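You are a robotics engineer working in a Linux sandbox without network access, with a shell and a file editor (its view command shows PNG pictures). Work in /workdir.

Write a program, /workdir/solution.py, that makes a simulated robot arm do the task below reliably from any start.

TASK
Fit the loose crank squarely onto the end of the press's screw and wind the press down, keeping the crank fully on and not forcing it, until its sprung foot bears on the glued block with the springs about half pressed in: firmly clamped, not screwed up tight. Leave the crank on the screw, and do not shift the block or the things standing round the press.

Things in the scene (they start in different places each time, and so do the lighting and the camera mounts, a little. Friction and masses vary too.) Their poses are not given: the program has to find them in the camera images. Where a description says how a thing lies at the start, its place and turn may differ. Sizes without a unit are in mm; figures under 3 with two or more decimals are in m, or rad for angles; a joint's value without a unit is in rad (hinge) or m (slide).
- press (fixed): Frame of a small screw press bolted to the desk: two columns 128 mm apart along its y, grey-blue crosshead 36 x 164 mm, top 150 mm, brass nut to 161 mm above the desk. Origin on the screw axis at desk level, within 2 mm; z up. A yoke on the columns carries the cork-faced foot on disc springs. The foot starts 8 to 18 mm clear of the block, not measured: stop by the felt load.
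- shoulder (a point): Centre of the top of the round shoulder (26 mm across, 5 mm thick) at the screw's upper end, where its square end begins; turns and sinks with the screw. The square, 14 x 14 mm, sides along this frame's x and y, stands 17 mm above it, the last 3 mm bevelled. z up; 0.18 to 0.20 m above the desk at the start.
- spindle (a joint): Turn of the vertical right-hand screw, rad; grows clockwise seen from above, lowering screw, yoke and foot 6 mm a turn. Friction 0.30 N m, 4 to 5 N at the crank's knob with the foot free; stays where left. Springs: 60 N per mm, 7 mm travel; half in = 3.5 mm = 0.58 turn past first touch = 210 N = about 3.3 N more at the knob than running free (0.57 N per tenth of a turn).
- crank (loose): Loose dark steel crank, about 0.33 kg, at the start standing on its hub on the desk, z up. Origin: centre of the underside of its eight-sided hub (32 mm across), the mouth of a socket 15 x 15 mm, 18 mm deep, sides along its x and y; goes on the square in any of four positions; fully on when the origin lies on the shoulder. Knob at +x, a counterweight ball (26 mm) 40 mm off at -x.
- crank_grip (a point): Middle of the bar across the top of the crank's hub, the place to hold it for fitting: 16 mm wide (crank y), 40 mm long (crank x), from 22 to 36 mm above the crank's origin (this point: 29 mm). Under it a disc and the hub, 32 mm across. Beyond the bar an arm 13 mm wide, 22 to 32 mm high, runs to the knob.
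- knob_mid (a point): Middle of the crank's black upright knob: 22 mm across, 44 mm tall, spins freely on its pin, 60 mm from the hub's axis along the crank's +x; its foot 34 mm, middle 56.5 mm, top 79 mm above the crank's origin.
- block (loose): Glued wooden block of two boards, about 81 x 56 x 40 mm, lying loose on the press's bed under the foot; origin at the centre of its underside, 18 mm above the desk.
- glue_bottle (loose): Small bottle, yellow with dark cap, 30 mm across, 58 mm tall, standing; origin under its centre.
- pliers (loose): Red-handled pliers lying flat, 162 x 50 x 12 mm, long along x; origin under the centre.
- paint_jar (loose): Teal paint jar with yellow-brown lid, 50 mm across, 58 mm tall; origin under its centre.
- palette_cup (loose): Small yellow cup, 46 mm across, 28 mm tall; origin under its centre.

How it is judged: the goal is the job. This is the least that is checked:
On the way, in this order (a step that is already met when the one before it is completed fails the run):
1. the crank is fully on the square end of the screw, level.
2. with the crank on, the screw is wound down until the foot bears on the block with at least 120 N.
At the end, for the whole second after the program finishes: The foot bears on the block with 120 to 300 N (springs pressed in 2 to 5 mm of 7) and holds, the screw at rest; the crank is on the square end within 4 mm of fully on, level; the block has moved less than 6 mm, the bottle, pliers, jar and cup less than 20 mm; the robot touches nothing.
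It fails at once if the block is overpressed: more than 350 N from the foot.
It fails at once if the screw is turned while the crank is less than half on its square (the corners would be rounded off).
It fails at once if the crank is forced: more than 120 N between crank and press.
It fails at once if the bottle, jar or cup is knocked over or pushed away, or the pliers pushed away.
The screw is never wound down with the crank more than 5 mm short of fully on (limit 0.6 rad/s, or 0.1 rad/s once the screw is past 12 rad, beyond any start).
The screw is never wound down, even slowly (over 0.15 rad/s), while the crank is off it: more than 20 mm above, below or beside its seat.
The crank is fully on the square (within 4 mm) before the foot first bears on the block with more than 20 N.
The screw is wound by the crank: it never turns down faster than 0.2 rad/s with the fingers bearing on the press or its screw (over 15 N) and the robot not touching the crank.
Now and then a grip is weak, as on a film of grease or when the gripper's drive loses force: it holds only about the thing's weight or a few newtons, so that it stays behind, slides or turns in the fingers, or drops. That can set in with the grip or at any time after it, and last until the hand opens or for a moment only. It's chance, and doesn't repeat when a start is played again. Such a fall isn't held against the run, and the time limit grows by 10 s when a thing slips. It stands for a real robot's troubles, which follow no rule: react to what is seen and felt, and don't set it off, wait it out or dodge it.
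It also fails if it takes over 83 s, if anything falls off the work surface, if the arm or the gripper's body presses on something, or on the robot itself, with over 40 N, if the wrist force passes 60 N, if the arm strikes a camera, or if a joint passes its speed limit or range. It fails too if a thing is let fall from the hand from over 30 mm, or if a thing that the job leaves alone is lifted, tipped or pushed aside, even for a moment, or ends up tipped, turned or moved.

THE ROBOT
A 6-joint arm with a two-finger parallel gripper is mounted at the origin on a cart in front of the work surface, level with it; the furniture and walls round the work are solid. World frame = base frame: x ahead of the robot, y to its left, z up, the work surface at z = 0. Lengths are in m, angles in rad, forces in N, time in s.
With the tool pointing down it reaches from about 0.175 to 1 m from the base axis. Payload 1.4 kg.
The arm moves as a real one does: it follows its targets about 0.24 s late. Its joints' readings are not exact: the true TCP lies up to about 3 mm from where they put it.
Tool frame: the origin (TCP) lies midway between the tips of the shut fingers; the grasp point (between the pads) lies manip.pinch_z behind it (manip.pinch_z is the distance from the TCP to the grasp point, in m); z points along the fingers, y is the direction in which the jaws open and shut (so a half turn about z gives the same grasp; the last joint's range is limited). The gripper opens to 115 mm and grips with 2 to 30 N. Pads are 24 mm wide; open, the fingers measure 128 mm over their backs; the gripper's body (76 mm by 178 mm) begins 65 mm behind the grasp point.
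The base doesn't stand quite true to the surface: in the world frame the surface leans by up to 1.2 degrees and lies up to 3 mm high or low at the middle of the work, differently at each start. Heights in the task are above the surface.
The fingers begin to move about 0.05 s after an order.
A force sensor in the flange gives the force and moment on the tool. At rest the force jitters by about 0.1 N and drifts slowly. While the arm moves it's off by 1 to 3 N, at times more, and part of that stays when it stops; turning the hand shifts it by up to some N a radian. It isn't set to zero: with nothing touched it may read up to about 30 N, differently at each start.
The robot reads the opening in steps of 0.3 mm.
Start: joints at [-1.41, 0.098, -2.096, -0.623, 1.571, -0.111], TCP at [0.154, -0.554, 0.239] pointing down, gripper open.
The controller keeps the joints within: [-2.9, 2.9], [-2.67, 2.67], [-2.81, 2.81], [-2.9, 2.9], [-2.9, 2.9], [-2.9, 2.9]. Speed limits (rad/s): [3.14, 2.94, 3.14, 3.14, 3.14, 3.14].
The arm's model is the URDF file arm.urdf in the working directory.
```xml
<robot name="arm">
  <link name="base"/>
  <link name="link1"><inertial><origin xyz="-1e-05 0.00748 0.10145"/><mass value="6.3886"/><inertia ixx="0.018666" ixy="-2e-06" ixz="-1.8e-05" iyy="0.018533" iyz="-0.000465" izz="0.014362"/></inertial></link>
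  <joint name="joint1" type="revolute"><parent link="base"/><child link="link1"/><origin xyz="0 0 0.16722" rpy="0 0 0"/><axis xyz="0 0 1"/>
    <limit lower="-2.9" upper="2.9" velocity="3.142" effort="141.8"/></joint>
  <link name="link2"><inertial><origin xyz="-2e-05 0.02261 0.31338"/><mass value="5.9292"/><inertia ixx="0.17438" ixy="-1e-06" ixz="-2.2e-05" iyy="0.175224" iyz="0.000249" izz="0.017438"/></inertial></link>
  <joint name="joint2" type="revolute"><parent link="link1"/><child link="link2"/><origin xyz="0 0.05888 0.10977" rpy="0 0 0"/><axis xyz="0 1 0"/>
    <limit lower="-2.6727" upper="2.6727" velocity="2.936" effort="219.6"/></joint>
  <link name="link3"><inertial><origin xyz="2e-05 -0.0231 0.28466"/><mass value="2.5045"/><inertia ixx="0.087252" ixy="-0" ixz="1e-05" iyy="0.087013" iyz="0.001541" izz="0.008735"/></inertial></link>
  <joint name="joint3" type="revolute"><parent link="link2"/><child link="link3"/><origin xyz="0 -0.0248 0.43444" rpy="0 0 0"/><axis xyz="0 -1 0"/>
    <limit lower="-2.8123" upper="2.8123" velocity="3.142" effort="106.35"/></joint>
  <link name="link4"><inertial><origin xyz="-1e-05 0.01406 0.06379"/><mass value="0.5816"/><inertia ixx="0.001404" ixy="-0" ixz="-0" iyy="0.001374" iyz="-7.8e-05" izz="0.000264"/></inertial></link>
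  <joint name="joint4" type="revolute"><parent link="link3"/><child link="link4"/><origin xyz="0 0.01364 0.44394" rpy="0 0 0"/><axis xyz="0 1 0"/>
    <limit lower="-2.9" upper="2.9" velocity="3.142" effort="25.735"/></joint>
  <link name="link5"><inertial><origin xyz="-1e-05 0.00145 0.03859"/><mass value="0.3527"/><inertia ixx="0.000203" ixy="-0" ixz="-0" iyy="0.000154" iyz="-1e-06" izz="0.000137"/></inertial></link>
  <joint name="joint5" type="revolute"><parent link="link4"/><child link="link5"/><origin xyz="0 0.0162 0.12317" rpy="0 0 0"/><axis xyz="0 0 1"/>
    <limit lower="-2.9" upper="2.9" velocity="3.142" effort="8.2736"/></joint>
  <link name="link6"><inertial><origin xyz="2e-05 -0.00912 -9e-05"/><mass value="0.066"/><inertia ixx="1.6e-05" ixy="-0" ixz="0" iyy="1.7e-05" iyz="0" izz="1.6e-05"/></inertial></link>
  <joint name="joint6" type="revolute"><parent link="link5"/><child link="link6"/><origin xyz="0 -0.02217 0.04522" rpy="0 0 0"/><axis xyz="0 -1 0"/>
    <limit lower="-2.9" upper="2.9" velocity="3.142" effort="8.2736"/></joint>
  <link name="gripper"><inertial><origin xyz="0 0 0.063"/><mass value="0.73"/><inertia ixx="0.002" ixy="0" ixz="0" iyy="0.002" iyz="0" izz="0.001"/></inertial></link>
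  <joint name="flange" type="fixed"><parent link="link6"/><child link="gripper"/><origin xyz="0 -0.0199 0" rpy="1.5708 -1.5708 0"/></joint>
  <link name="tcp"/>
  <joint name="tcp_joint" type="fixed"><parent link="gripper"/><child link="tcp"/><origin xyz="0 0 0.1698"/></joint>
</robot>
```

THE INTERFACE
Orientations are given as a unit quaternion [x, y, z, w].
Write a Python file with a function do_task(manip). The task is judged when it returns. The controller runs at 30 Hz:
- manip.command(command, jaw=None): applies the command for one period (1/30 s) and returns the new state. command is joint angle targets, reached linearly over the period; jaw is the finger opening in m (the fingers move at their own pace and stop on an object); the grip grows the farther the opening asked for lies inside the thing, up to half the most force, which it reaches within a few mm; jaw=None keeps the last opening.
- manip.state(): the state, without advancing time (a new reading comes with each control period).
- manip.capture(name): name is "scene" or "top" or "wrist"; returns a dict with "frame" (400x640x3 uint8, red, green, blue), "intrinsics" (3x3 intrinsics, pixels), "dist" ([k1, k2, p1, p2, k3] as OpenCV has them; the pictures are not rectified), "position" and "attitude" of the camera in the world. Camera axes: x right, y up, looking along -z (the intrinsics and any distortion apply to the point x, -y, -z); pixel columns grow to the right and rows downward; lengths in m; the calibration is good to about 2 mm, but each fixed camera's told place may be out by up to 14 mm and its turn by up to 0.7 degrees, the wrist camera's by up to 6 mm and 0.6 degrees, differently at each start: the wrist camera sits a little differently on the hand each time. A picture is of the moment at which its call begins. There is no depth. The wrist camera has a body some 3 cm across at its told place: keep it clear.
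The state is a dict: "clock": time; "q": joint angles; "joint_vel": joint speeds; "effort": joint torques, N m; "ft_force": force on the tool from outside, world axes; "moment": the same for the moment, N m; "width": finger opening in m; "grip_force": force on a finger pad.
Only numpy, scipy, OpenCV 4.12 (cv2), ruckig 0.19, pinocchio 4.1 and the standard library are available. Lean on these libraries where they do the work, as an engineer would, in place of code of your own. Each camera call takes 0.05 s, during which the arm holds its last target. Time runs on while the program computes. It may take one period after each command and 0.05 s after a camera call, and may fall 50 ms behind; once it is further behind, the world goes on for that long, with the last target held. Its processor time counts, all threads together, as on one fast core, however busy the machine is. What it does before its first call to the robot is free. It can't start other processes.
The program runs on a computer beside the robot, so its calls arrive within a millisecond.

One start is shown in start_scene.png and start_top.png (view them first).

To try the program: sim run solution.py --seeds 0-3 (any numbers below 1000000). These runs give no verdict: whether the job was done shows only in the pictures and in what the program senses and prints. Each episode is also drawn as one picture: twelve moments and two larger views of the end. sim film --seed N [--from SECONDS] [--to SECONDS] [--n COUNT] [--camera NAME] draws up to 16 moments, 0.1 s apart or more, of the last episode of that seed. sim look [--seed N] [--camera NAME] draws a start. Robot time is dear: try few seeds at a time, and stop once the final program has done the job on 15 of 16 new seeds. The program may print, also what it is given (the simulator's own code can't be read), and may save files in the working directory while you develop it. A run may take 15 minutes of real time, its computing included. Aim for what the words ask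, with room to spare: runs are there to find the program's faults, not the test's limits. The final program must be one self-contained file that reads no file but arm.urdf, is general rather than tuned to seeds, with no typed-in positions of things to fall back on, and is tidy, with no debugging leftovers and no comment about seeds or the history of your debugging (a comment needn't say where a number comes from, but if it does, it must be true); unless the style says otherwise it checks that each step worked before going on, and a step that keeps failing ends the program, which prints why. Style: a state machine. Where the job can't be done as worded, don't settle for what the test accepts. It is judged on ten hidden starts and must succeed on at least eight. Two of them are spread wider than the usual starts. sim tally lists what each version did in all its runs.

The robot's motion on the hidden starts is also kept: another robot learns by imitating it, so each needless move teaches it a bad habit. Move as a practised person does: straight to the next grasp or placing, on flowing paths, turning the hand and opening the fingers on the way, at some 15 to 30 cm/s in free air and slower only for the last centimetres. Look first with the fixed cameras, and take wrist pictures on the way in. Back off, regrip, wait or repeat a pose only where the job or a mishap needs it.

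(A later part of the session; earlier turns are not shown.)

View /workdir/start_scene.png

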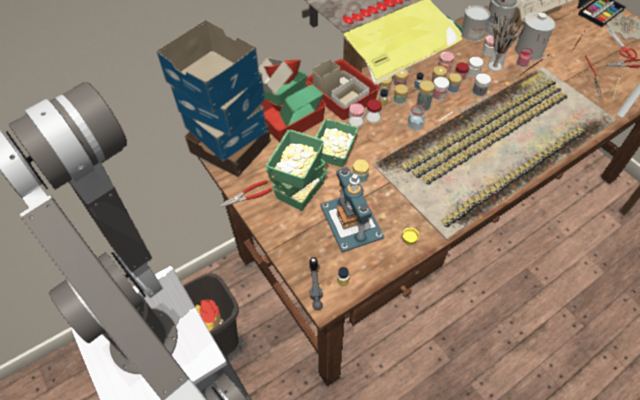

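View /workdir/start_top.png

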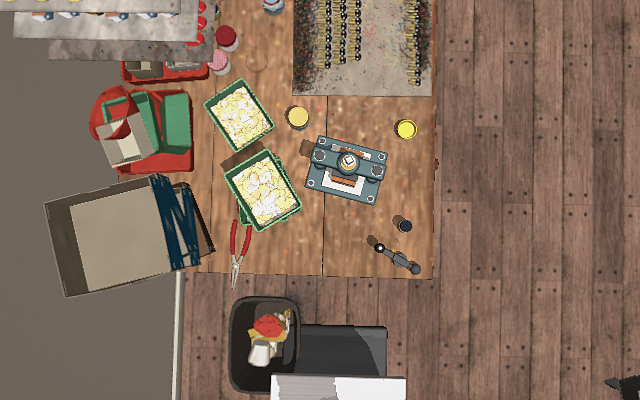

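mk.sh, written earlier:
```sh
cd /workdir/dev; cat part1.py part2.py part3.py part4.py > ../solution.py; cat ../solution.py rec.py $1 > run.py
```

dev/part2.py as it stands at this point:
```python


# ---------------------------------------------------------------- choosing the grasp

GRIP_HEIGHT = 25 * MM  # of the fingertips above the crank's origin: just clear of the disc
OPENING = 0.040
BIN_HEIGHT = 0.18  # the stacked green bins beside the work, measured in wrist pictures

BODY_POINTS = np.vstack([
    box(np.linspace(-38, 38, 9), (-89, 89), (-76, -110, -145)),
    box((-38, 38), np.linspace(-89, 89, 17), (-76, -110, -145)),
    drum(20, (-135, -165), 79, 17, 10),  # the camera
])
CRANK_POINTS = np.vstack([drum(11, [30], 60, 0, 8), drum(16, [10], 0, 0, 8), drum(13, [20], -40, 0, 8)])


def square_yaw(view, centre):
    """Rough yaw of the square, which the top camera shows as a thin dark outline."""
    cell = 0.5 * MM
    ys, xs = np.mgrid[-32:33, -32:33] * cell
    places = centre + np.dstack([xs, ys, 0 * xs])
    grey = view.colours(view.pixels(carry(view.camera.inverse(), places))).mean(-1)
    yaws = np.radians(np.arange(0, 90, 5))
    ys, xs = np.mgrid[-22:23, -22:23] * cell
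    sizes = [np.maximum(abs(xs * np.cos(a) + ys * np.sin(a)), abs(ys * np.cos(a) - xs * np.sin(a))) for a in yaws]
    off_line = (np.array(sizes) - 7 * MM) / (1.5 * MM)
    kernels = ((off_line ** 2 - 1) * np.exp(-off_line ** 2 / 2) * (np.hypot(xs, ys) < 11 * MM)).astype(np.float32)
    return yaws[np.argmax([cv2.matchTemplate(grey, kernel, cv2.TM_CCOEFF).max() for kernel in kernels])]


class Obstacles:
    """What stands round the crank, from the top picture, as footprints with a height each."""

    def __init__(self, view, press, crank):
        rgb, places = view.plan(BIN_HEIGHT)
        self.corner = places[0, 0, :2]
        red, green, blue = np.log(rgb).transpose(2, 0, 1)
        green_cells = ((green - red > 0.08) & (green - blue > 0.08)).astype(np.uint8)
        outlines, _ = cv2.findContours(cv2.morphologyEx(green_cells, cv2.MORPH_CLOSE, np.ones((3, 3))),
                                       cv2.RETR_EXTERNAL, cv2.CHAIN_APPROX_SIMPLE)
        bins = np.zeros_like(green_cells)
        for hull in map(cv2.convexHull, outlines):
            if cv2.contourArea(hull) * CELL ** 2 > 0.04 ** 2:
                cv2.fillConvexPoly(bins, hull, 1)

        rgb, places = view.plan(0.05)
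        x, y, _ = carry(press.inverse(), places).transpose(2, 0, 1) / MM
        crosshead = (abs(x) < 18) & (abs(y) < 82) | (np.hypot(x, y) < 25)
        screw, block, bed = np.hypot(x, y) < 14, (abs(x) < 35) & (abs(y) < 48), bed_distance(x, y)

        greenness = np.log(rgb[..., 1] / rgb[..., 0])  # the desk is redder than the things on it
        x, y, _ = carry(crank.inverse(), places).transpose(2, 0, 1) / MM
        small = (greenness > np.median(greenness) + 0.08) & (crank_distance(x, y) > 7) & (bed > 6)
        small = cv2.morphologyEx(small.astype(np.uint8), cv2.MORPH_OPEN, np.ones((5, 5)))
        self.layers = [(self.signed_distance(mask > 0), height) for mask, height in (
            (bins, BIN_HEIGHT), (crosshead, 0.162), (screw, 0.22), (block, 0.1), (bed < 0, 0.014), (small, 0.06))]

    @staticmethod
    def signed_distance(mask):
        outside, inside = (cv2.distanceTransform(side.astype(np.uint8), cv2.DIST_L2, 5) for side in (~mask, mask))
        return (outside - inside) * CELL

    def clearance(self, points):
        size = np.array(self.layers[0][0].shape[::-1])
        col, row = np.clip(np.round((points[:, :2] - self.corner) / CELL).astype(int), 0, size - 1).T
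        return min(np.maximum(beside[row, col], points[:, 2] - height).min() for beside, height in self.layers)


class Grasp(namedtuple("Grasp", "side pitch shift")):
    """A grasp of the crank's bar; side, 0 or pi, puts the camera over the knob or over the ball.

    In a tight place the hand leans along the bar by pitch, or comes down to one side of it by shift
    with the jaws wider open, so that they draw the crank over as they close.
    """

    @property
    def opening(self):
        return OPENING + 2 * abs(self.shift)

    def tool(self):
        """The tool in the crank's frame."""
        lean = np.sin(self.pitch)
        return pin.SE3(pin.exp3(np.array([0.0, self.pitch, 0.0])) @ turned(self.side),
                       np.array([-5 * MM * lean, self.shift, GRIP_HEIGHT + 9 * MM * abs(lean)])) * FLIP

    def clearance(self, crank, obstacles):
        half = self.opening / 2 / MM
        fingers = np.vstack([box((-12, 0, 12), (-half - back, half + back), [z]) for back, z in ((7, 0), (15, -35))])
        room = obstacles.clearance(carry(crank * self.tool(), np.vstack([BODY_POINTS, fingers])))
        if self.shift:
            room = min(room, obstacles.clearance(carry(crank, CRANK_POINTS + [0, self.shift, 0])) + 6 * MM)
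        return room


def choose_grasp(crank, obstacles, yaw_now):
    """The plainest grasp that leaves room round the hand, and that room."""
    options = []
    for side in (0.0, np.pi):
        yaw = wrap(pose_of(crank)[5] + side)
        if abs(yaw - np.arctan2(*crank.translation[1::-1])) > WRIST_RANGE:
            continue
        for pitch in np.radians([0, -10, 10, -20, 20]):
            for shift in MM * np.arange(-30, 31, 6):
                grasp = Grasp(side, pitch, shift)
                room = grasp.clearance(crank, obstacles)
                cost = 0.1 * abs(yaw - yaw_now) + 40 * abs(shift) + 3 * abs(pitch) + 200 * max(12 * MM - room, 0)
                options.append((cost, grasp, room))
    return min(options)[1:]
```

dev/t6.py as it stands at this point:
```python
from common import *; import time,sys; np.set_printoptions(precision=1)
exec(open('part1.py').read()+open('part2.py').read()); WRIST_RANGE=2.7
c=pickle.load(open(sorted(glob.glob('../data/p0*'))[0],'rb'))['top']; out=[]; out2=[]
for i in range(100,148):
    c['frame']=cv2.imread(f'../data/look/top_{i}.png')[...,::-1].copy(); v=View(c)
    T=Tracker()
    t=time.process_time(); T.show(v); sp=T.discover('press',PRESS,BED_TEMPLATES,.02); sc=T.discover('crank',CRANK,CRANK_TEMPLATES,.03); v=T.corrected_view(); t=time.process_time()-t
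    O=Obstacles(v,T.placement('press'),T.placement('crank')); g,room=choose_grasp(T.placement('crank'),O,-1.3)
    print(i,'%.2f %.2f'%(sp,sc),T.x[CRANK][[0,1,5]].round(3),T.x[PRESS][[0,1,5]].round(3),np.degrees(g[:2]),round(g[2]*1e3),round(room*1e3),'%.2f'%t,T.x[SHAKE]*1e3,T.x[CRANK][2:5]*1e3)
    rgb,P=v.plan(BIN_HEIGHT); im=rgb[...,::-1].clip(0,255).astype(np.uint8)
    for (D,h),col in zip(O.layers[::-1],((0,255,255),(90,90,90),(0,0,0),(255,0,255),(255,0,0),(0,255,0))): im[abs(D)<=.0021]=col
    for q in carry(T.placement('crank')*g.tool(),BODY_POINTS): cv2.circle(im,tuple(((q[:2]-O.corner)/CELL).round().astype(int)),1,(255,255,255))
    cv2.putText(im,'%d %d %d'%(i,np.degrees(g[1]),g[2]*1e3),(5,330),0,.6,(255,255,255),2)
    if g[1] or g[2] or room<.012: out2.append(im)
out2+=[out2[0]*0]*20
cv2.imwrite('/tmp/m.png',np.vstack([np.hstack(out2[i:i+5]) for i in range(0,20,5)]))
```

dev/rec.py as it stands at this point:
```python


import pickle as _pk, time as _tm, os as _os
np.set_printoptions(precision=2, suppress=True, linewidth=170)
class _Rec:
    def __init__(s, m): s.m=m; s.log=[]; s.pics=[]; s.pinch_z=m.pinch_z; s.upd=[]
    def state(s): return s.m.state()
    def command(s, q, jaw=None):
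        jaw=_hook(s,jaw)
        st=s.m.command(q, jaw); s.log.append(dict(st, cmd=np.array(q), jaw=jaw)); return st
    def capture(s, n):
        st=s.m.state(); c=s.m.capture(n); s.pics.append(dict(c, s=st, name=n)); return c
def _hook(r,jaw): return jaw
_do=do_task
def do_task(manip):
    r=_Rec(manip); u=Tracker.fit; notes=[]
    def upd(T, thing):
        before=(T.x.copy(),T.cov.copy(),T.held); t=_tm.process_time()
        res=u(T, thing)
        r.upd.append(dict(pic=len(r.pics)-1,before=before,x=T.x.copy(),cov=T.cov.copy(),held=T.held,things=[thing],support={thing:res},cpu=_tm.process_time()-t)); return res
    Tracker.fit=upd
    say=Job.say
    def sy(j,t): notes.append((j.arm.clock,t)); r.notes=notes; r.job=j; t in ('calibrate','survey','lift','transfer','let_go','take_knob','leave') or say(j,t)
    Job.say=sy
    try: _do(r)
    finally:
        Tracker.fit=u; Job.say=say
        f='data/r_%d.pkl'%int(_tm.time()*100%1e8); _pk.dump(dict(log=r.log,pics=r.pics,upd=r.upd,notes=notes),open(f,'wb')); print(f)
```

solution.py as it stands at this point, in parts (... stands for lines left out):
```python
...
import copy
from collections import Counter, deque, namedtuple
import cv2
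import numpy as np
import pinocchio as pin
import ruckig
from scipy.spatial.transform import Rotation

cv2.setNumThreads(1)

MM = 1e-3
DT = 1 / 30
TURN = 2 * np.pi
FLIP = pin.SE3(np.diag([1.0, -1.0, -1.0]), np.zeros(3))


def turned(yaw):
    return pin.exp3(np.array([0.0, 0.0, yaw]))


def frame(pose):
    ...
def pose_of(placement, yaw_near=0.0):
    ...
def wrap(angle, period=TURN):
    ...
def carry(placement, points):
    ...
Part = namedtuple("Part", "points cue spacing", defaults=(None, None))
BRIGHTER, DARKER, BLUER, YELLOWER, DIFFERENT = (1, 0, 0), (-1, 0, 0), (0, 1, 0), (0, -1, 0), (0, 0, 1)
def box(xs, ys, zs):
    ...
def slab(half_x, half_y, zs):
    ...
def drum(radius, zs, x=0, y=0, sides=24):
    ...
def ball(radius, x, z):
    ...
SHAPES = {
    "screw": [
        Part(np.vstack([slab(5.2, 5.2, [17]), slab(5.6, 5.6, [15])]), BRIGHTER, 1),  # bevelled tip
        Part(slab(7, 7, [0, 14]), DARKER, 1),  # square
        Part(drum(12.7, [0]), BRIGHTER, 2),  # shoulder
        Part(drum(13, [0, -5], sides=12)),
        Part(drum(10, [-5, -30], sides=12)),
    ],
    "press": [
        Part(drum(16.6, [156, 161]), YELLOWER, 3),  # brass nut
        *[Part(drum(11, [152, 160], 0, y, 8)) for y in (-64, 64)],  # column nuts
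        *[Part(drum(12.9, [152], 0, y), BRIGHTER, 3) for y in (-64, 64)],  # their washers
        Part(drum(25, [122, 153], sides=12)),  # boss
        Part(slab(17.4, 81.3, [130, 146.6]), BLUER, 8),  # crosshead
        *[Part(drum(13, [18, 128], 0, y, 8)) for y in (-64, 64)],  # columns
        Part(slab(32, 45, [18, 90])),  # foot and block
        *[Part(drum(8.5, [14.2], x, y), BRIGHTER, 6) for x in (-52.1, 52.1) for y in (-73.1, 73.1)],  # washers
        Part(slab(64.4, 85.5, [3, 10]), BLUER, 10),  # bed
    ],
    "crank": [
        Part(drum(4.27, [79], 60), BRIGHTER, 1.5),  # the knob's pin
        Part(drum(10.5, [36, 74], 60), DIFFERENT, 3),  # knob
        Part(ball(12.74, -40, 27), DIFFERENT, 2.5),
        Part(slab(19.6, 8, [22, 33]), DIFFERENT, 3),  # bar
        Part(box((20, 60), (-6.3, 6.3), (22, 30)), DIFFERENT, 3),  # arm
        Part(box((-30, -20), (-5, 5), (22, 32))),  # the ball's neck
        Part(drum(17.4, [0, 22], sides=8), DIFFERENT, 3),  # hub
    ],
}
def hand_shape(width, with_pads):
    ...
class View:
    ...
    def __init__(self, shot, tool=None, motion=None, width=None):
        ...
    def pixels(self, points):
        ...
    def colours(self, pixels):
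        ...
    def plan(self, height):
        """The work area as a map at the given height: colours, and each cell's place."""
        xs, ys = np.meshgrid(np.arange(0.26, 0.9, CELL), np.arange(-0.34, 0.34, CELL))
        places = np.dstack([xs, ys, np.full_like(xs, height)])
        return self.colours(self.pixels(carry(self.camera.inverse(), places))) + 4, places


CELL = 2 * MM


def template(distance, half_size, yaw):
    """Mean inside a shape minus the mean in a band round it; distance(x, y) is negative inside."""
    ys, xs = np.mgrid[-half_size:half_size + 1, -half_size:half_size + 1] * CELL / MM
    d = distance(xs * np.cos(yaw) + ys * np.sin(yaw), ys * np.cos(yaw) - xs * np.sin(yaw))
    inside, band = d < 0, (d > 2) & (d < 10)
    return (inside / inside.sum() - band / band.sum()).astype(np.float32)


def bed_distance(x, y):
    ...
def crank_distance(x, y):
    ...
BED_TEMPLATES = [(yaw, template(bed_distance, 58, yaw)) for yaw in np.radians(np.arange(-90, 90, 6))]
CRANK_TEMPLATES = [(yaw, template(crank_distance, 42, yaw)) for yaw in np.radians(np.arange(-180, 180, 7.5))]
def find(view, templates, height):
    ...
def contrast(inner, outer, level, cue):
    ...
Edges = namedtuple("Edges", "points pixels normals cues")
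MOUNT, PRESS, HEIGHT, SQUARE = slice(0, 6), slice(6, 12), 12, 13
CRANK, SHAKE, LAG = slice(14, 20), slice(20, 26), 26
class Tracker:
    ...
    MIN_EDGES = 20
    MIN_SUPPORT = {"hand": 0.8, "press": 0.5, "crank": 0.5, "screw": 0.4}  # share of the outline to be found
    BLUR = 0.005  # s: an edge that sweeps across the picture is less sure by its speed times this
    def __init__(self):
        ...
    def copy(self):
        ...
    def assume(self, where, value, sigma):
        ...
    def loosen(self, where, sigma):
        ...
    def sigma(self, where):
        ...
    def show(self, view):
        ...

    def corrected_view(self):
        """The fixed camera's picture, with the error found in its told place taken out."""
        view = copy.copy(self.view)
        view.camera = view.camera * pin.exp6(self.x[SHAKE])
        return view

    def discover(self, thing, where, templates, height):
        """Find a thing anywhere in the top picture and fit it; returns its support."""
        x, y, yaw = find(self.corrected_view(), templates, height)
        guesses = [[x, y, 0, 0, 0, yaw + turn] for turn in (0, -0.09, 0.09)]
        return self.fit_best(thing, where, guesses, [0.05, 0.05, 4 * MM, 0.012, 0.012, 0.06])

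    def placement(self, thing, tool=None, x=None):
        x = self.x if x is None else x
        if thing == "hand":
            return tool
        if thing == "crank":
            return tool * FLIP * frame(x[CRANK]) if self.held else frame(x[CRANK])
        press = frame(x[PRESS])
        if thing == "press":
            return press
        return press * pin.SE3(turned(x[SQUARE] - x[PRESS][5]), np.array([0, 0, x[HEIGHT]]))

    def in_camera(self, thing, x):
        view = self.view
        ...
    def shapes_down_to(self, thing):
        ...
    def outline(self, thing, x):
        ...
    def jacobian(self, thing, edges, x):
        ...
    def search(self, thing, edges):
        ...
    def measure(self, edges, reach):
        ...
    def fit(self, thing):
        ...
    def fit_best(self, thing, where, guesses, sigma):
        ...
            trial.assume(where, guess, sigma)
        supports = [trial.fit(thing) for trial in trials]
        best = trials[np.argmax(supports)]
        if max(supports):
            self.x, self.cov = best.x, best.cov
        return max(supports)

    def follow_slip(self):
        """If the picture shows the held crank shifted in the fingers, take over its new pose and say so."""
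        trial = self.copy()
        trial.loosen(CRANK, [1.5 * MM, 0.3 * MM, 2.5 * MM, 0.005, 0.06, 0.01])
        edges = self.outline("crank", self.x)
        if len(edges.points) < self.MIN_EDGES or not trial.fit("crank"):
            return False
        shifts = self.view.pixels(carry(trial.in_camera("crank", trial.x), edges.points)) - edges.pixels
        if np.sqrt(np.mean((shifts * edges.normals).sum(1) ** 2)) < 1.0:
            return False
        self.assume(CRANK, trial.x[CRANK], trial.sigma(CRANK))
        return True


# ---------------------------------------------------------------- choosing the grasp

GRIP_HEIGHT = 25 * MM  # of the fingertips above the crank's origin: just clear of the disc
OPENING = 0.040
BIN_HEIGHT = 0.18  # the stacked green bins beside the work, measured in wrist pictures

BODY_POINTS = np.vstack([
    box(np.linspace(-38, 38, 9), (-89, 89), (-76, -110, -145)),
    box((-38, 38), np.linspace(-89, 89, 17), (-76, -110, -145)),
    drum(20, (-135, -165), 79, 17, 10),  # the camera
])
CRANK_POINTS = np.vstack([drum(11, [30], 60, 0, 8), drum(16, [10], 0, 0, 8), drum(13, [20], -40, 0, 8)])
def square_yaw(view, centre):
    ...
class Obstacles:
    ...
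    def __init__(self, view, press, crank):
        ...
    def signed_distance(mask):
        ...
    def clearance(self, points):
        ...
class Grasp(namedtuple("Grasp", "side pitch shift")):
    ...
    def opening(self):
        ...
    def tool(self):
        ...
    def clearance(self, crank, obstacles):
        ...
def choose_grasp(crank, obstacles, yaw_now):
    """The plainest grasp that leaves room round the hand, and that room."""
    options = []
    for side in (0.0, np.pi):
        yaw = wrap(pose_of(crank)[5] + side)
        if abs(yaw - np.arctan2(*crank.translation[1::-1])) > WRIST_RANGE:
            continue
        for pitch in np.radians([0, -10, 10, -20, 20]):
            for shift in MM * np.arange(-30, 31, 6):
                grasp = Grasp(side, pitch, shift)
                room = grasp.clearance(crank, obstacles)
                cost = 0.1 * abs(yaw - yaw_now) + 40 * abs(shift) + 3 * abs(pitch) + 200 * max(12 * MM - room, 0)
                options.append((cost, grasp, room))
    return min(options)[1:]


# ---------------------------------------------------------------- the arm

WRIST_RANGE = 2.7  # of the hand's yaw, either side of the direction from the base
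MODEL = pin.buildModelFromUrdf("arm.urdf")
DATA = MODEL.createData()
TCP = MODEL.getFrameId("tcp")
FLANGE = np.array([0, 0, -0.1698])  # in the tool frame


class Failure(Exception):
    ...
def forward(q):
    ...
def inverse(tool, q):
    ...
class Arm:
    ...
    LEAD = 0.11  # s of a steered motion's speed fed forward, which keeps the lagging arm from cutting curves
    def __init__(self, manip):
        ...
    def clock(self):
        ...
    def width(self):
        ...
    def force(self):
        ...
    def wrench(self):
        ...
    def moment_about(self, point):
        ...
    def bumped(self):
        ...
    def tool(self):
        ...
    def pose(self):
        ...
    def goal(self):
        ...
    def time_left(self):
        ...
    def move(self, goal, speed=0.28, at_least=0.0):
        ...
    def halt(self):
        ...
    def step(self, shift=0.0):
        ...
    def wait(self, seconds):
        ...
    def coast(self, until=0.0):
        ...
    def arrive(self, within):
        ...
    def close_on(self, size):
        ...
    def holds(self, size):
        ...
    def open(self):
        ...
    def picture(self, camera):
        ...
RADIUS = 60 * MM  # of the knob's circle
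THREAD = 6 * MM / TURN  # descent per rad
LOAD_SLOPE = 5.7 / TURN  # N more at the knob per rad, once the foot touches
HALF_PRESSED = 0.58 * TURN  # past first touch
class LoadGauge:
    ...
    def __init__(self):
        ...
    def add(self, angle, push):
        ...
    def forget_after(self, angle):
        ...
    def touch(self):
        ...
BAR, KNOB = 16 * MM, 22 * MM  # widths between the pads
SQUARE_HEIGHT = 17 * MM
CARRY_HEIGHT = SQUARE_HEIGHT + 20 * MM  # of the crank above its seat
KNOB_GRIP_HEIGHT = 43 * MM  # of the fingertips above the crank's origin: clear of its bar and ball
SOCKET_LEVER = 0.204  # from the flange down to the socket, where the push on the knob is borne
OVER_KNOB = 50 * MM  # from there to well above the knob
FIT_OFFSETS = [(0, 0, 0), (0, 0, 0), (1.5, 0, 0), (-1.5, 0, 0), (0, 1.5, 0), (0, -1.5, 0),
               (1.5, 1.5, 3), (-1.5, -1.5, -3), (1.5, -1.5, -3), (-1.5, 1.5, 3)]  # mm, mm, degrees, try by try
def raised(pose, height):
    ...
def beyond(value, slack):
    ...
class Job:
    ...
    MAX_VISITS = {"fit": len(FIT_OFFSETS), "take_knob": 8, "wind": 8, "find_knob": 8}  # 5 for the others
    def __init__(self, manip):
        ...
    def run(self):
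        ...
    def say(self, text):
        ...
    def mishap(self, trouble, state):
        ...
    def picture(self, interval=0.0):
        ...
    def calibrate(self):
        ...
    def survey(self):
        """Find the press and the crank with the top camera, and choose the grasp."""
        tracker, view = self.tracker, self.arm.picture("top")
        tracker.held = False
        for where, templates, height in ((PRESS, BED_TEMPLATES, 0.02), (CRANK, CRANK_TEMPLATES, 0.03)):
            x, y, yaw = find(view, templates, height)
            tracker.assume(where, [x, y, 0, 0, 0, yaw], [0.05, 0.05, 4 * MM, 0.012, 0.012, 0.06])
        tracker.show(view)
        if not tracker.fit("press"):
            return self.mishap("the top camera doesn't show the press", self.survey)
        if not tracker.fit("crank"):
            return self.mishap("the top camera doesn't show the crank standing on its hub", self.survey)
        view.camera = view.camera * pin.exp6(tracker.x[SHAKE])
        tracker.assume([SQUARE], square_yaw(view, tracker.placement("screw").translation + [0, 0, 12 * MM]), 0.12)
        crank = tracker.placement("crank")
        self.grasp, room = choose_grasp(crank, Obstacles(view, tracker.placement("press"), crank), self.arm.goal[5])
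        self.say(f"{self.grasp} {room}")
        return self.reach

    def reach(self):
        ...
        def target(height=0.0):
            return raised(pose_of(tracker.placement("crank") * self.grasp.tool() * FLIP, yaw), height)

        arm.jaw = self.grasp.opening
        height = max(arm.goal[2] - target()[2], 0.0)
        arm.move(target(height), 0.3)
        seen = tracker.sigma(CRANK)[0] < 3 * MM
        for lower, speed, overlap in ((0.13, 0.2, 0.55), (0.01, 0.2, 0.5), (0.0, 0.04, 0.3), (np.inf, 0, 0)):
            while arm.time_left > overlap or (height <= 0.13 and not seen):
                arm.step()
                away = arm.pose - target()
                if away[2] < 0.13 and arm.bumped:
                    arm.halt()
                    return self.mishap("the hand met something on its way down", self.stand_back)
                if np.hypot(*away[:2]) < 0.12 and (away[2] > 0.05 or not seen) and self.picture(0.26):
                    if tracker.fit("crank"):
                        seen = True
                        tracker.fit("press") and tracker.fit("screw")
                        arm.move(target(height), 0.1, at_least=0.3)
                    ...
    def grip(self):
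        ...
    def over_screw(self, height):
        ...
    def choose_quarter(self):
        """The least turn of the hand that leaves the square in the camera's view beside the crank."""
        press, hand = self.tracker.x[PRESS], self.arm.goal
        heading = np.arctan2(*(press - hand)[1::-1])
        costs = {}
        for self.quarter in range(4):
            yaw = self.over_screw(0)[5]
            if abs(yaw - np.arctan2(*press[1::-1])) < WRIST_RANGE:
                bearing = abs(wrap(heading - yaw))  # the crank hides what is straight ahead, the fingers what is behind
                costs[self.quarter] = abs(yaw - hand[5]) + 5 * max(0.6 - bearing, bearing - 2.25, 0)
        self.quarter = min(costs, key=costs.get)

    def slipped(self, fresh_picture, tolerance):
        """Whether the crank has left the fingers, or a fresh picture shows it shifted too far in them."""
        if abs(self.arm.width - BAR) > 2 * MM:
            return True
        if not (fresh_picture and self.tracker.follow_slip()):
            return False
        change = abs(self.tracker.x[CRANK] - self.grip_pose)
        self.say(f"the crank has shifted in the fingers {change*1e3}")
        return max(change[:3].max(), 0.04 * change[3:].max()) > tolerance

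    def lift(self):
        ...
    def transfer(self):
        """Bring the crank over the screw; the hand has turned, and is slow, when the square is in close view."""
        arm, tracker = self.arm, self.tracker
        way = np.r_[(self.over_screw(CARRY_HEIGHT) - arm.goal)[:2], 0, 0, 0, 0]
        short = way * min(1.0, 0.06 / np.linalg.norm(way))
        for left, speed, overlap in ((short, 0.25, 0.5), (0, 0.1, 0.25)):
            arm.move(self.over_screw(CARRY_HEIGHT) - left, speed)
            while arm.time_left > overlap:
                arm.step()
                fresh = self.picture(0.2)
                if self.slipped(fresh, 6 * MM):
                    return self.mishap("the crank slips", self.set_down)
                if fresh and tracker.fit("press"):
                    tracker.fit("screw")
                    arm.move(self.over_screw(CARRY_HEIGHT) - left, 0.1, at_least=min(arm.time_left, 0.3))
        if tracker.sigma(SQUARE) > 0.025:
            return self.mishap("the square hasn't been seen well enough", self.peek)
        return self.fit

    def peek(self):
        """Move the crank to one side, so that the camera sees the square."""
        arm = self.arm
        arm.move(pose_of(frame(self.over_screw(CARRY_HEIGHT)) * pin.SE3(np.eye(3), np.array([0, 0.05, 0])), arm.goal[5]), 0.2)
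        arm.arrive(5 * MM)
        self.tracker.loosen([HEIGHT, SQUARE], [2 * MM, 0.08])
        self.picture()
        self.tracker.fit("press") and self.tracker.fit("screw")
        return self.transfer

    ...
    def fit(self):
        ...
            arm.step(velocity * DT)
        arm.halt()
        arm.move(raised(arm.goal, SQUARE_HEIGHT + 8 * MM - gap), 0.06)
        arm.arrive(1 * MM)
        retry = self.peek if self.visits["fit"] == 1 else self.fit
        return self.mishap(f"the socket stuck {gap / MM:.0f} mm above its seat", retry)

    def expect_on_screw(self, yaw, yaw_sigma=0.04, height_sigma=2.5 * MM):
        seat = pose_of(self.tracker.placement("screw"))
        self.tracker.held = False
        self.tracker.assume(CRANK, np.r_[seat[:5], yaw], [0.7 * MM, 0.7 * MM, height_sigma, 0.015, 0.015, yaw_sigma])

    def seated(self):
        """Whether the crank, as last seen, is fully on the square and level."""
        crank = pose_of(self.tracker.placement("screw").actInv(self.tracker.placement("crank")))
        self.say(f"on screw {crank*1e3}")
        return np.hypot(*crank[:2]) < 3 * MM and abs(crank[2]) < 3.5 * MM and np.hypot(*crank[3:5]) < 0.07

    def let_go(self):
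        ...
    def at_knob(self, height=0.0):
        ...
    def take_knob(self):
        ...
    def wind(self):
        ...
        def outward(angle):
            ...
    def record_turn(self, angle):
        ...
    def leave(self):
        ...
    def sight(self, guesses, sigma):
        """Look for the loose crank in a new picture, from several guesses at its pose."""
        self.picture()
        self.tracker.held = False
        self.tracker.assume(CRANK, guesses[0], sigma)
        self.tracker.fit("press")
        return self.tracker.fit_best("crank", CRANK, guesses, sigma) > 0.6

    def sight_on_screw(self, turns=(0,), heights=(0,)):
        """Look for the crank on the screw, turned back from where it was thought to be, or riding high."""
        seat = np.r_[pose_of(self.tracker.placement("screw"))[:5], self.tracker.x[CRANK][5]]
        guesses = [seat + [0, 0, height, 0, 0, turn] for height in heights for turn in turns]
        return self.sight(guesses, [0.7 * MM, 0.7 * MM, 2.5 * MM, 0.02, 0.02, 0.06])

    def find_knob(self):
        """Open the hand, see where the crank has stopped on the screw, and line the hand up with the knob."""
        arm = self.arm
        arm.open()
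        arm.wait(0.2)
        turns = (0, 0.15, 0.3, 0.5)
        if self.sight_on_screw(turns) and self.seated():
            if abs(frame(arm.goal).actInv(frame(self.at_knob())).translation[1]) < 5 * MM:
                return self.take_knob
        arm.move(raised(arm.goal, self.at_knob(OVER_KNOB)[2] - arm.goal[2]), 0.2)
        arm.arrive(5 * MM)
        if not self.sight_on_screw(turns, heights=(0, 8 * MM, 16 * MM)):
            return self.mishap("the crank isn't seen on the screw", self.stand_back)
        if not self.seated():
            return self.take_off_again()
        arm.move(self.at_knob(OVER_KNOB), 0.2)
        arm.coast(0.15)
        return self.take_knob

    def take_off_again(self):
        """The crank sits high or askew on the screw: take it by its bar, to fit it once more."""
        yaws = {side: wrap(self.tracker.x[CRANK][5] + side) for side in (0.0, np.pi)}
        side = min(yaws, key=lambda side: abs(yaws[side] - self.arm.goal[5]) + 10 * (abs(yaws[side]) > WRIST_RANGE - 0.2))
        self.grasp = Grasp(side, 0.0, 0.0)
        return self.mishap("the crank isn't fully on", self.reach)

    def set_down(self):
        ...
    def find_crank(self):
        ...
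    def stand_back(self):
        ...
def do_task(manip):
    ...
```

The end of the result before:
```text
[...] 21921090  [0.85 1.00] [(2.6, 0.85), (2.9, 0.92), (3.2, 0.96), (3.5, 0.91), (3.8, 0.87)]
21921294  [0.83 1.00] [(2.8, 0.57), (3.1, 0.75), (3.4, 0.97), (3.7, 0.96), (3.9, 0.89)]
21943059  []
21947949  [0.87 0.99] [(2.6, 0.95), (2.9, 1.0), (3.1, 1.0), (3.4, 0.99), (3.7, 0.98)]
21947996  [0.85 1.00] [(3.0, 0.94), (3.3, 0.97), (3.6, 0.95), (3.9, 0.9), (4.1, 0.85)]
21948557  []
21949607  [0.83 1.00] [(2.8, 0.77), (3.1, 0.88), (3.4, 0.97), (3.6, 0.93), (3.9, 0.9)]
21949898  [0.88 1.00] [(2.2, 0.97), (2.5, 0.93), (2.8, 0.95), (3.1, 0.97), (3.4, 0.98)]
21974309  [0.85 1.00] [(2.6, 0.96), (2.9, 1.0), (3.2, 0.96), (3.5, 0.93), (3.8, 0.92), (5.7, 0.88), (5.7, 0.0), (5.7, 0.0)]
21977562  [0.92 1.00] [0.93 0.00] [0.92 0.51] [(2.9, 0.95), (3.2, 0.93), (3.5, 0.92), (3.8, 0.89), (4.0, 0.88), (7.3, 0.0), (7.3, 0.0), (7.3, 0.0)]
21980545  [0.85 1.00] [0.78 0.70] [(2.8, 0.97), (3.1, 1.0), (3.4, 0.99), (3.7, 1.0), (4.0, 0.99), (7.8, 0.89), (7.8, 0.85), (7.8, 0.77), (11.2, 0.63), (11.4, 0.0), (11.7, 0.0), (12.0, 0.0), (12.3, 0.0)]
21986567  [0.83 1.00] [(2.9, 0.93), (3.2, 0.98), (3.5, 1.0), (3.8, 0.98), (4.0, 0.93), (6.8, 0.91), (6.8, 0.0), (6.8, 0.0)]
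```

```bash
cd /workdir/dev; python3 - <<'X'
s=open('part2.py').read()
s=s.replace('''        for hull in map(cv2.convexHull, outlines):
            if cv2.contourArea(hull) * CELL ** 2 > 0.04 ** 2:
                cv2.fillConvexPoly(bins, hull, 1)
''','''        for hull in map(cv2.convexHull, outlines):
            if cv2.contourArea(hull) * CELL ** 2 > 0.04 ** 2:
                cv2.fillConvexPoly(bins, hull, 1)
        bins = cv2.erode(bins, np.ones((5, 5)))  # their lower parts, seen at a slant, make the outline too wide
''')
open('part2.py','w').write(s)
X
sed -i 's/^    if g\[1\] or g\[2\] or room<.012: out2.append(im)/    if g[1] or g[2] or room<.012: out2.append(cv2.resize(im[130:320,20:210],None,fx=2,fy=2))/; s/(5,330)/(25,150)/' t6.py; python3 t6.py | awk '{print $1, $0}' | sed 's/\[[^]]*\] \[[^]]*\] //' | cut -c4-45 | paste - - -
```

View /tmp/m.png

```text
 100 0.69 0.93 [180.   0.] 0 35 0.45 [  0.	 101 0.55 0.99 [0. 0.] 0 13 0.42 [ 0.1  0.	 102 0.81 0.99 [180.   0.] 24 17 0.44 [  0
 103 0.84 1.00 [0. 0.] -12 10 0.45 [  0.  	 104 0.85 1.00 [0. 0.] 0 32 0.46 [ 0.2  0.	 105 0.82 1.00 [0. 0.] 0 41 0.41 [ 0.1  0.
 106 0.65 0.85 [180.   0.] 0 34 0.44 [ 0. 	 107 0.70 0.99 [0. 0.] 0 22 0.40 [ 0.2  0.	 108 0.87 0.94 [0. 0.] 0 32 0.41 [ 0.1  0.
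 109 0.71 1.00 [180.   0.] 0 40 0.42 [ 0. 	 110 0.84 1.00 [180.   0.] 0 58 0.45 [  0.	 111 0.82 0.97 [0. 0.] -12 16 0.41 [ 0.2  
 112 0.82 0.97 [0. 0.] 0 20 0.43 [ 0.1  0.	 113 0.81 1.00 [180.   0.] 18 13 0.44 [ -0	 114 0.82 1.00 [180.   0.] 0 28 0.42 [ 0.1
 115 0.85 1.00 [180.   0.] 0 47 0.43 [ 0.1	 116 0.86 1.00 [180.   0.] 0 40 0.44 [-0. 	 117 0.91 1.00 [180.   0.] 18 16 0.46 [  0
 118 0.87 1.00 [0. 0.] 0 23 0.43 [  0.1   	 119 0.80 0.96 [0. 0.] 0 16 0.43 [  0.1   	 120 0.85 1.00 [  0. -10.] 0 22 0.44 [ -0.
 121 0.58 0.82 [180.   0.] 24 13 0.42 [ 0.	 122 0.82 1.00 [0. 0.] 0 48 0.43 [-0.2  0.	 123 0.91 1.00 [180.   0.] 0 32 0.41 [ -0.
 124 0.62 0.89 [180. -20.] 0 12 0.43 [-0.1	 125 0.82 1.00 [0. 0.] 0 32 0.44 [  0.2   	 126 0.86 1.00 [0. 0.] 0 12 0.40 [-0.2  0.
 127 0.83 1.00 [180.   0.] 0 39 0.42 [ 0.1	 128 0.86 0.92 [180.   0.] 0 14 0.42 [-0. 	 129 0.66 0.99 [180. -10.] 6 13 0.40 [-0. 
 130 0.79 0.99 [0. 0.] 0 26 0.41 [ -0.    	 131 0.80 1.00 [0. 0.] -18 13 0.43 [  0.1 	 132 0.85 1.00 [180.   0.] 30 6 0.46 [ -0.
 133 0.81 1.00 [180.   0.] 0 40 0.44 [ -0.	 134 0.82 1.00 [0. 0.] 0 12 0.46 [ 0.2  0.	 135 0.83 1.00 [180.   0.] 0 28 0.44 [ -0.
 136 0.75 1.00 [180.   0.] 18 12 0.44 [  0	 137 0.88 1.00 [0. 0.] 0 39 0.44 [-0.   0.	 138 0.82 1.00 [0. 0.] -18 11 0.40 [-0.1  
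 139 0.90 1.00 [180.   0.] 0 42 0.44 [-0. 	 140 0.88 1.00 [0. 0.] 0 40 0.43 [-0.   0.	 141 0.67 0.92 [180.   0.] 0 41 0.40 [-0. 
 142 0.87 1.00 [180.   0.] 12 11 0.40 [-0.	 143 0.87 1.00 [0. 0.] 0 17 0.42 [  0.2  -	 144 0.78 1.00 [180.   0.] 18 13 0.44 [ -0
 145 0.89 0.99 [180.   0.] 0 46 0.45 [ -0.	 146 0.74 0.99 [180.   0.] 0 18 0.43 [ -0.	 147 0.83 1.00 [0. 0.] 0 26 0.42 [-0.1  0.
```

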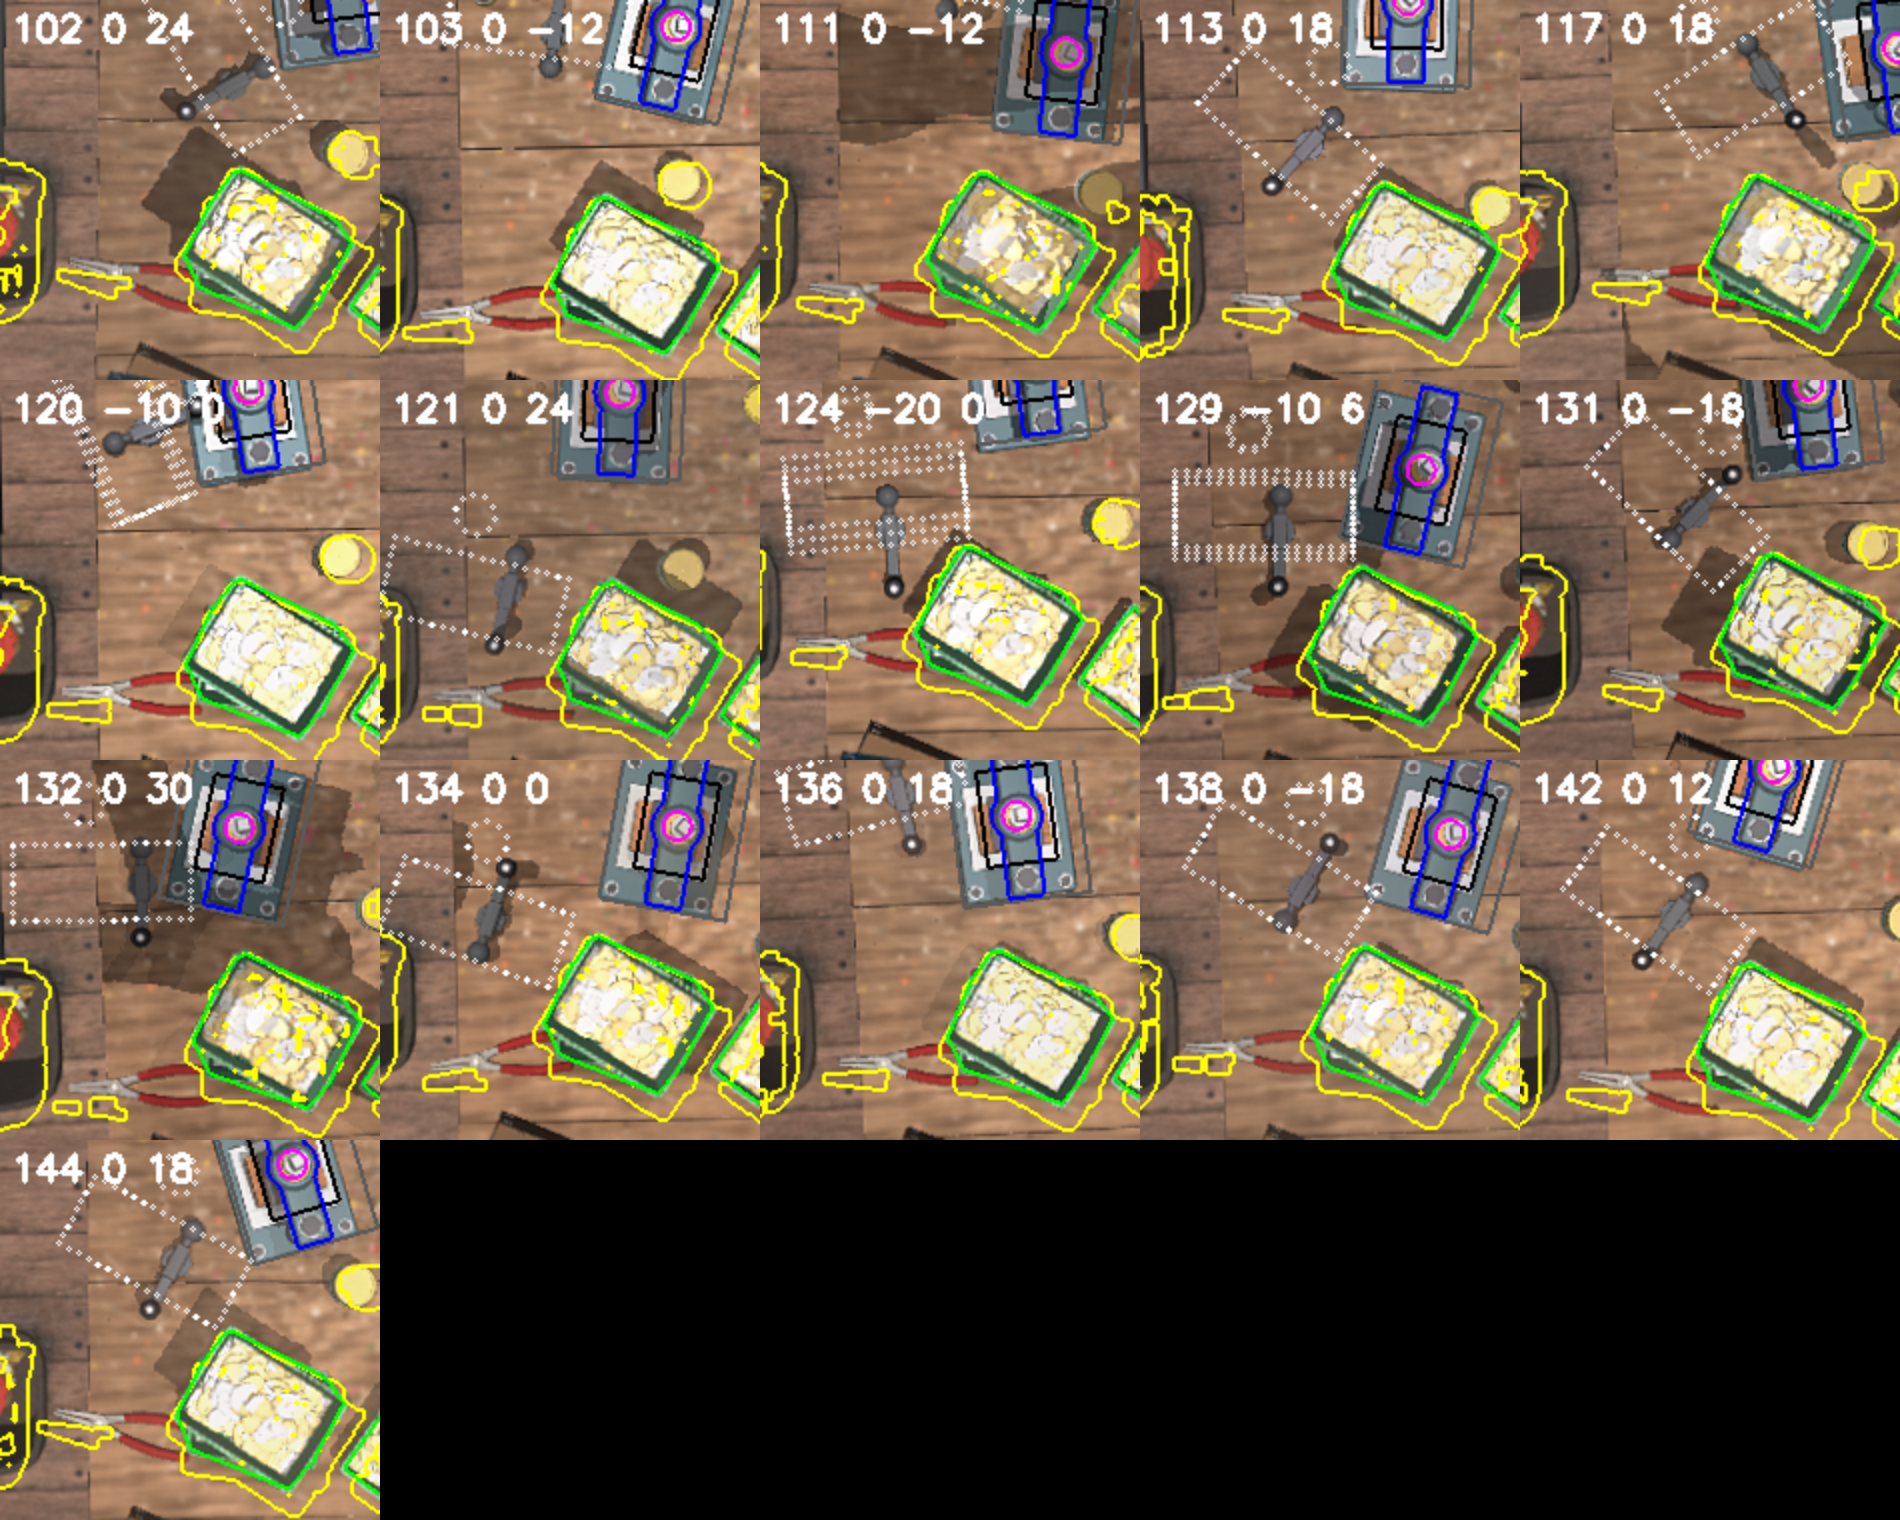

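```bash
cd /workdir/dev; python3 - <<'X'
def sub(f,pairs):
    s=open(f).read()
    for a,b in pairs:
        assert s.count(a)==1,(f,a,s.count(a))
        s=s.replace(a,b)
    open(f,'w').write(s)
sub('part1.py',[
('''    def discover(self, thing, where, templates, height):
        """Find a thing anywhere in the top picture and fit it; returns its support."""
        x, y, yaw = find(self.corrected_view(), templates, height)
        guesses = [[x, y, 0, 0, 0, yaw + turn] for turn in (0, -0.09, 0.09)]
        return self.fit_best(thing, where, guesses, [0.05, 0.05, 4 * MM, 0.012, 0.012, 0.06])

''',''),
('''    def follow_slip(self):''','''    def discover(self, thing, where, templates, height):
        """Find a thing anywhere in the top picture and fit it; returns its support."""
        x, y, yaw = find(self.corrected_view(), templates, height)
        guesses = [[x, y, 0, 0, 0, yaw + turn] for turn in (0, -0.09, 0.09)]
        return self.fit_best(thing, where, guesses, [0.05, 0.05, 4 * MM, 0.012, 0.012, 0.06])

    def fit_press_and_screw(self):
        """Fit the press and, if it shows, its screw's end; returns whether the press shows."""
        if not self.fit("press"):
            return False
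        self.fit("screw")
        return True

    def follow_slip(self):'''),
('''TURN = 2 * np.pi
''','''TURN = 2 * np.pi
CELL = 2 * MM  # of the maps made from the top picture
'''),
('''CELL = 2 * MM


def template''','''def template'''),
])
sub('part2.py',[
('np.arange(-30, 31, 6)','np.arange(-36, 37, 6)'),
('''OPENING = 0.040
''','''OPENING = 0.040
WRIST_RANGE = 2.7  # of the hand's yaw, either side of the direction from the base
'''),
])
sub('part3.py',[('''WRIST_RANGE = 2.7  # of the hand's yaw, either side of the direction from the base
''','')])
sub('part4.py',[
('''        tracker, view = self.tracker, self.arm.picture("top")
        tracker.held = False
        for where, templates, height in ((PRESS, BED_TEMPLATES, 0.02), (CRANK, CRANK_TEMPLATES, 0.03)):
            x, y, yaw = find(view, templates, height)
            tracker.assume(where, [x, y, 0, 0, 0, yaw], [0.05, 0.05, 4 * MM, 0.012, 0.012, 0.06])
        tracker.show(view)
        if not tracker.fit("press"):
            return self.mishap("the top camera doesn't show the press", self.survey)
        if not tracker.fit("crank"):
            return self.mishap("the top camera doesn't show the crank standing on its hub", self.survey)
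        view.camera = view.camera * pin.exp6(tracker.x[SHAKE])
''','''        tracker = self.tracker
        tracker.held = False
        tracker.show(self.arm.picture("top"))
        if not tracker.discover("press", PRESS, BED_TEMPLATES, 0.02):
            return self.mishap("the top camera doesn't show the press", self.survey)
        if tracker.discover("crank", CRANK, CRANK_TEMPLATES, 0.03) < 0.8:  # one on its side matches in part
            return self.mishap("the top camera doesn't show the crank standing on its hub", self.survey)
        view = tracker.corrected_view()
'''),
('''        self.say(f"{self.grasp} {room}")
''','''        if room < 0:
            return self.mishap("there is no room for the hand round the crank", self.survey)
'''),
('''                        tracker.fit("press") and tracker.fit("screw")
''','''                        tracker.fit_press_and_screw()
'''),
('''        costs = {}
        for self.quarter in range(4):
            yaw = self.over_screw(0)[5]
            if abs(yaw - np.arctan2(*press[1::-1])) < WRIST_RANGE:
                bearing = abs(wrap(heading - yaw))  # the crank hides what is straight ahead, the fingers what is behind
                costs[self.quarter] = abs(yaw - hand[5]) + 5 * max(0.6 - bearing, bearing - 2.25, 0)
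''','''        costs = {}
        for quarter in range(4):
            turn = wrap(self.over_screw(0)[5] + (quarter - self.quarter) * TURN / 4 - hand[5])
            if abs(hand[5] + turn - np.arctan2(*press[1::-1])) < WRIST_RANGE:
                bearing = abs(wrap(heading - hand[5] - turn))  # the crank hides what is ahead, the hand what is behind
                costs[quarter] = abs(turn) + 5 * max(0.6 - bearing, bearing - 2.25, 0)
'''),
('''f"the crank has shifted in the fingers {change*1e3}"''','''"the crank has shifted in the fingers"'''),
('''                if fresh and tracker.fit("press"):
                    tracker.fit("screw")
''','''                if fresh and tracker.fit_press_and_screw():
'''),
('''        arm.move(pose_of(frame(self.over_screw(CARRY_HEIGHT)) * pin.SE3(np.eye(3), np.array([0, 0.05, 0])), arm.goal[5]), 0.2)
''','''        pose = self.over_screw(CARRY_HEIGHT)
        pose[:3] += turned(pose[5]) @ [0, 0.05, 0]
        arm.move(pose, 0.2)
'''),
('''        self.tracker.fit("press") and self.tracker.fit("screw")
''','''        self.tracker.fit_press_and_screw()
'''),
('''    def expect_on_screw(self, yaw, yaw_sigma=0.04, height_sigma=2.5 * MM):
''','''    def expect_on_screw(self, yaw):
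'''),
('''[0.7 * MM, 0.7 * MM, height_sigma, 0.015, 0.015, yaw_sigma]''','''[0.7 * MM, 0.7 * MM, 2.5 * MM, 0.015, 0.015, 0.04]'''),
('''        self.say(f"on screw {crank*1e3}")
''',''),
('''    def sight_on_screw(self, turns=(0,), heights=(0,)):
        """Look for the crank on the screw, turned back from where it was thought to be, or riding high."""
''','''    def sight_on_screw(self, heights=(0,)):
        """Look for the crank on the screw; it may lag behind where the hand has led it, or ride high."""
'''),
('''for height in heights for turn in turns]''','''for height in heights for turn in (0, 0.15, 0.3, 0.5)]'''),
('''        turns = (0, 0.15, 0.3, 0.5)
        if self.sight_on_screw(turns) and''','''        if self.sight_on_screw() and'''),
('''self.sight_on_screw(turns, heights=''','''self.sight_on_screw(heights='''),
('''            return self.take_off_again()
''','''            return self.mishap("the crank isn't fully on", self.take_off_again)
'''),
('''        yaws = {side: wrap(self.tracker.x[CRANK][5] + side) for side in (0.0, np.pi)}
        side = min(yaws, key=lambda side: abs(yaws[side] - self.arm.goal[5]) + 10 * (abs(yaws[side]) > WRIST_RANGE - 0.2))
        self.grasp = Grasp(side, 0.0, 0.0)
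        return self.mishap("the crank isn't fully on", self.reach)
''','''        yaws = {side: wrap(self.tracker.x[CRANK][5] + side) for side in (0.0, np.pi)}
        turns = {side: abs(yaw - self.arm.goal[5]) for side, yaw in yaws.items() if abs(yaw) < WRIST_RANGE - 0.2}
        self.grasp = Grasp(min(turns, key=turns.get), 0.0, 0.0)
        return self.reach
'''),
])
s=open('rec.py').read()
s=s.replace("    Job.say=sy\n","""    Job.say=sy
    global choose_grasp
    cg=choose_grasp; sd=Job.seated
    def choose_grasp(*a):
        g,room=cg(*a); print('      grasp side %.0f pitch %.0f shift %.0f room %.0f'%(np.degrees(g[0]),np.degrees(g[1]),g[2]*1e3,room*1e3)); return g,room
    def seated(j):
        print('      on screw',pose_of(j.tracker.placement("screw").actInv(j.tracker.placement("crank")))*1e3); return _seated(r,sd(j))
    Job.seated=seated
""").replace("Tracker.fit=u; Job.say=say\n","Tracker.fit=u; Job.say=say; Job.seated=sd; choose_grasp=cg\n").replace("def _hook(r,jaw): return jaw","def _hook(r,jaw): return jaw\ndef _seated(r,v): return v")
open('rec.py','w').write(s)
X
sh mk.sh; cd ..; awk 'length>120{print FILENAME": "FNR}' solution.py; python3 -m pyflakes solution.py 2>&1 | head; sim run dev/run.py --seeds 200-203
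```

```text
seed 200: ran (25.5 s, 0.33 s of it while the program computed)
  peaks (forces smoothed over 0.04 s; joint_speed as a share of its limit): {'wrist_N': 20.42, 'joint_speed': 0.44}
  printed:
          grasp side 0 pitch 0 shift 0 room 43
      0.0 s  reach
      4.4 s  grip
      7.3 s  fit
          on screw [    0.5     -0.36    -0.21    -0.66     0.68 -1570.84]
     11.8 s  wind
     23.1 s  wound 3.22 turns, 0.57 past first touch: about 206 N on the block
          on screw [   -0.31     0.1     -0.3     -1.19     3.66 -1400.8 ]
     24.1 s  done
    data/r_22048480.pkl
seed 201: ran (23.6 s, 0.38 s of it while the program computed)
  peaks (forces smoothed over 0.04 s; joint_speed as a share of its limit): {'wrist_N': 17.21, 'joint_speed': 0.48}
  printed:
          grasp side 0 pitch 0 shift 0 room 41
      0.0 s  reach
      4.5 s  grip
      7.5 s  fit
          on screw [    0.23    -0.04    -0.01    -3.86     0.33 -1576.52]
     11.2 s  wind
     21.1 s  wound 2.87 turns, 0.58 past first touch: about 207 N on the block
          on screw [    0.57     0.1      0.2     -1.14    -2.84 -1453.94]
     22.2 s  done
    data/r_22046797.pkl
seed 202: ran (24.87 s, 0.4 s of it while the program computed)
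  peaks (forces smoothed over 0.04 s; joint_speed as a share of its limit): {'wrist_N': 17.73, 'joint_speed': 0.39}
  printed:
          grasp side 0 pitch 0 shift 0 room 41
      0.0 s  reach
      4.5 s  grip
      7.2 s  the square hasn't been seen well enough
      7.2 s  peek
      8.8 s  fit
          on screw [   -0.12    -0.34     0.21     1.89     2.61 -3136.39]
     12.5 s  wind
     22.4 s  wound 2.83 turns, 0.57 past first touch: about 207 N on the block
          on screw [    0.13     0.05     0.54     6.03    -1.32 -3020.97]
     23.5 s  done
    data/r_22046706.pkl
seed 203: ran (23.28 s, 0.35 s of it while the program computed)
  peaks (forces smoothed over 0.04 s; joint_speed as a share of its limit): {'wrist_N': 13.01, 'joint_speed': 0.43}
  printed:
          grasp side 0 pitch 0 shift 0 room 22
      0.0 s  reach
      4.7 s  grip
      7.5 s  fit
          on screw [ 0.18 -0.33 -0.68 -2.08 -3.5   1.24]
     11.2 s  wind
     20.8 s  wound 2.69 turns, 0.57 past first touch: about 206 N on the block
          on screw [ -0.08   0.19   0.85   4.45   2.01 106.07]
     21.9 s  done
    data/r_22047528.pkl
seed 200 drawn, picture: /workdir/pics/film_25_200.png
seed 201 drawn, picture: /workdir/pics/film_25_201.png
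seed 202 drawn, picture: /workdir/pics/film_25_202.png
seed 203 drawn, picture: /workdir/pics/film_25_203.png
4 run
```

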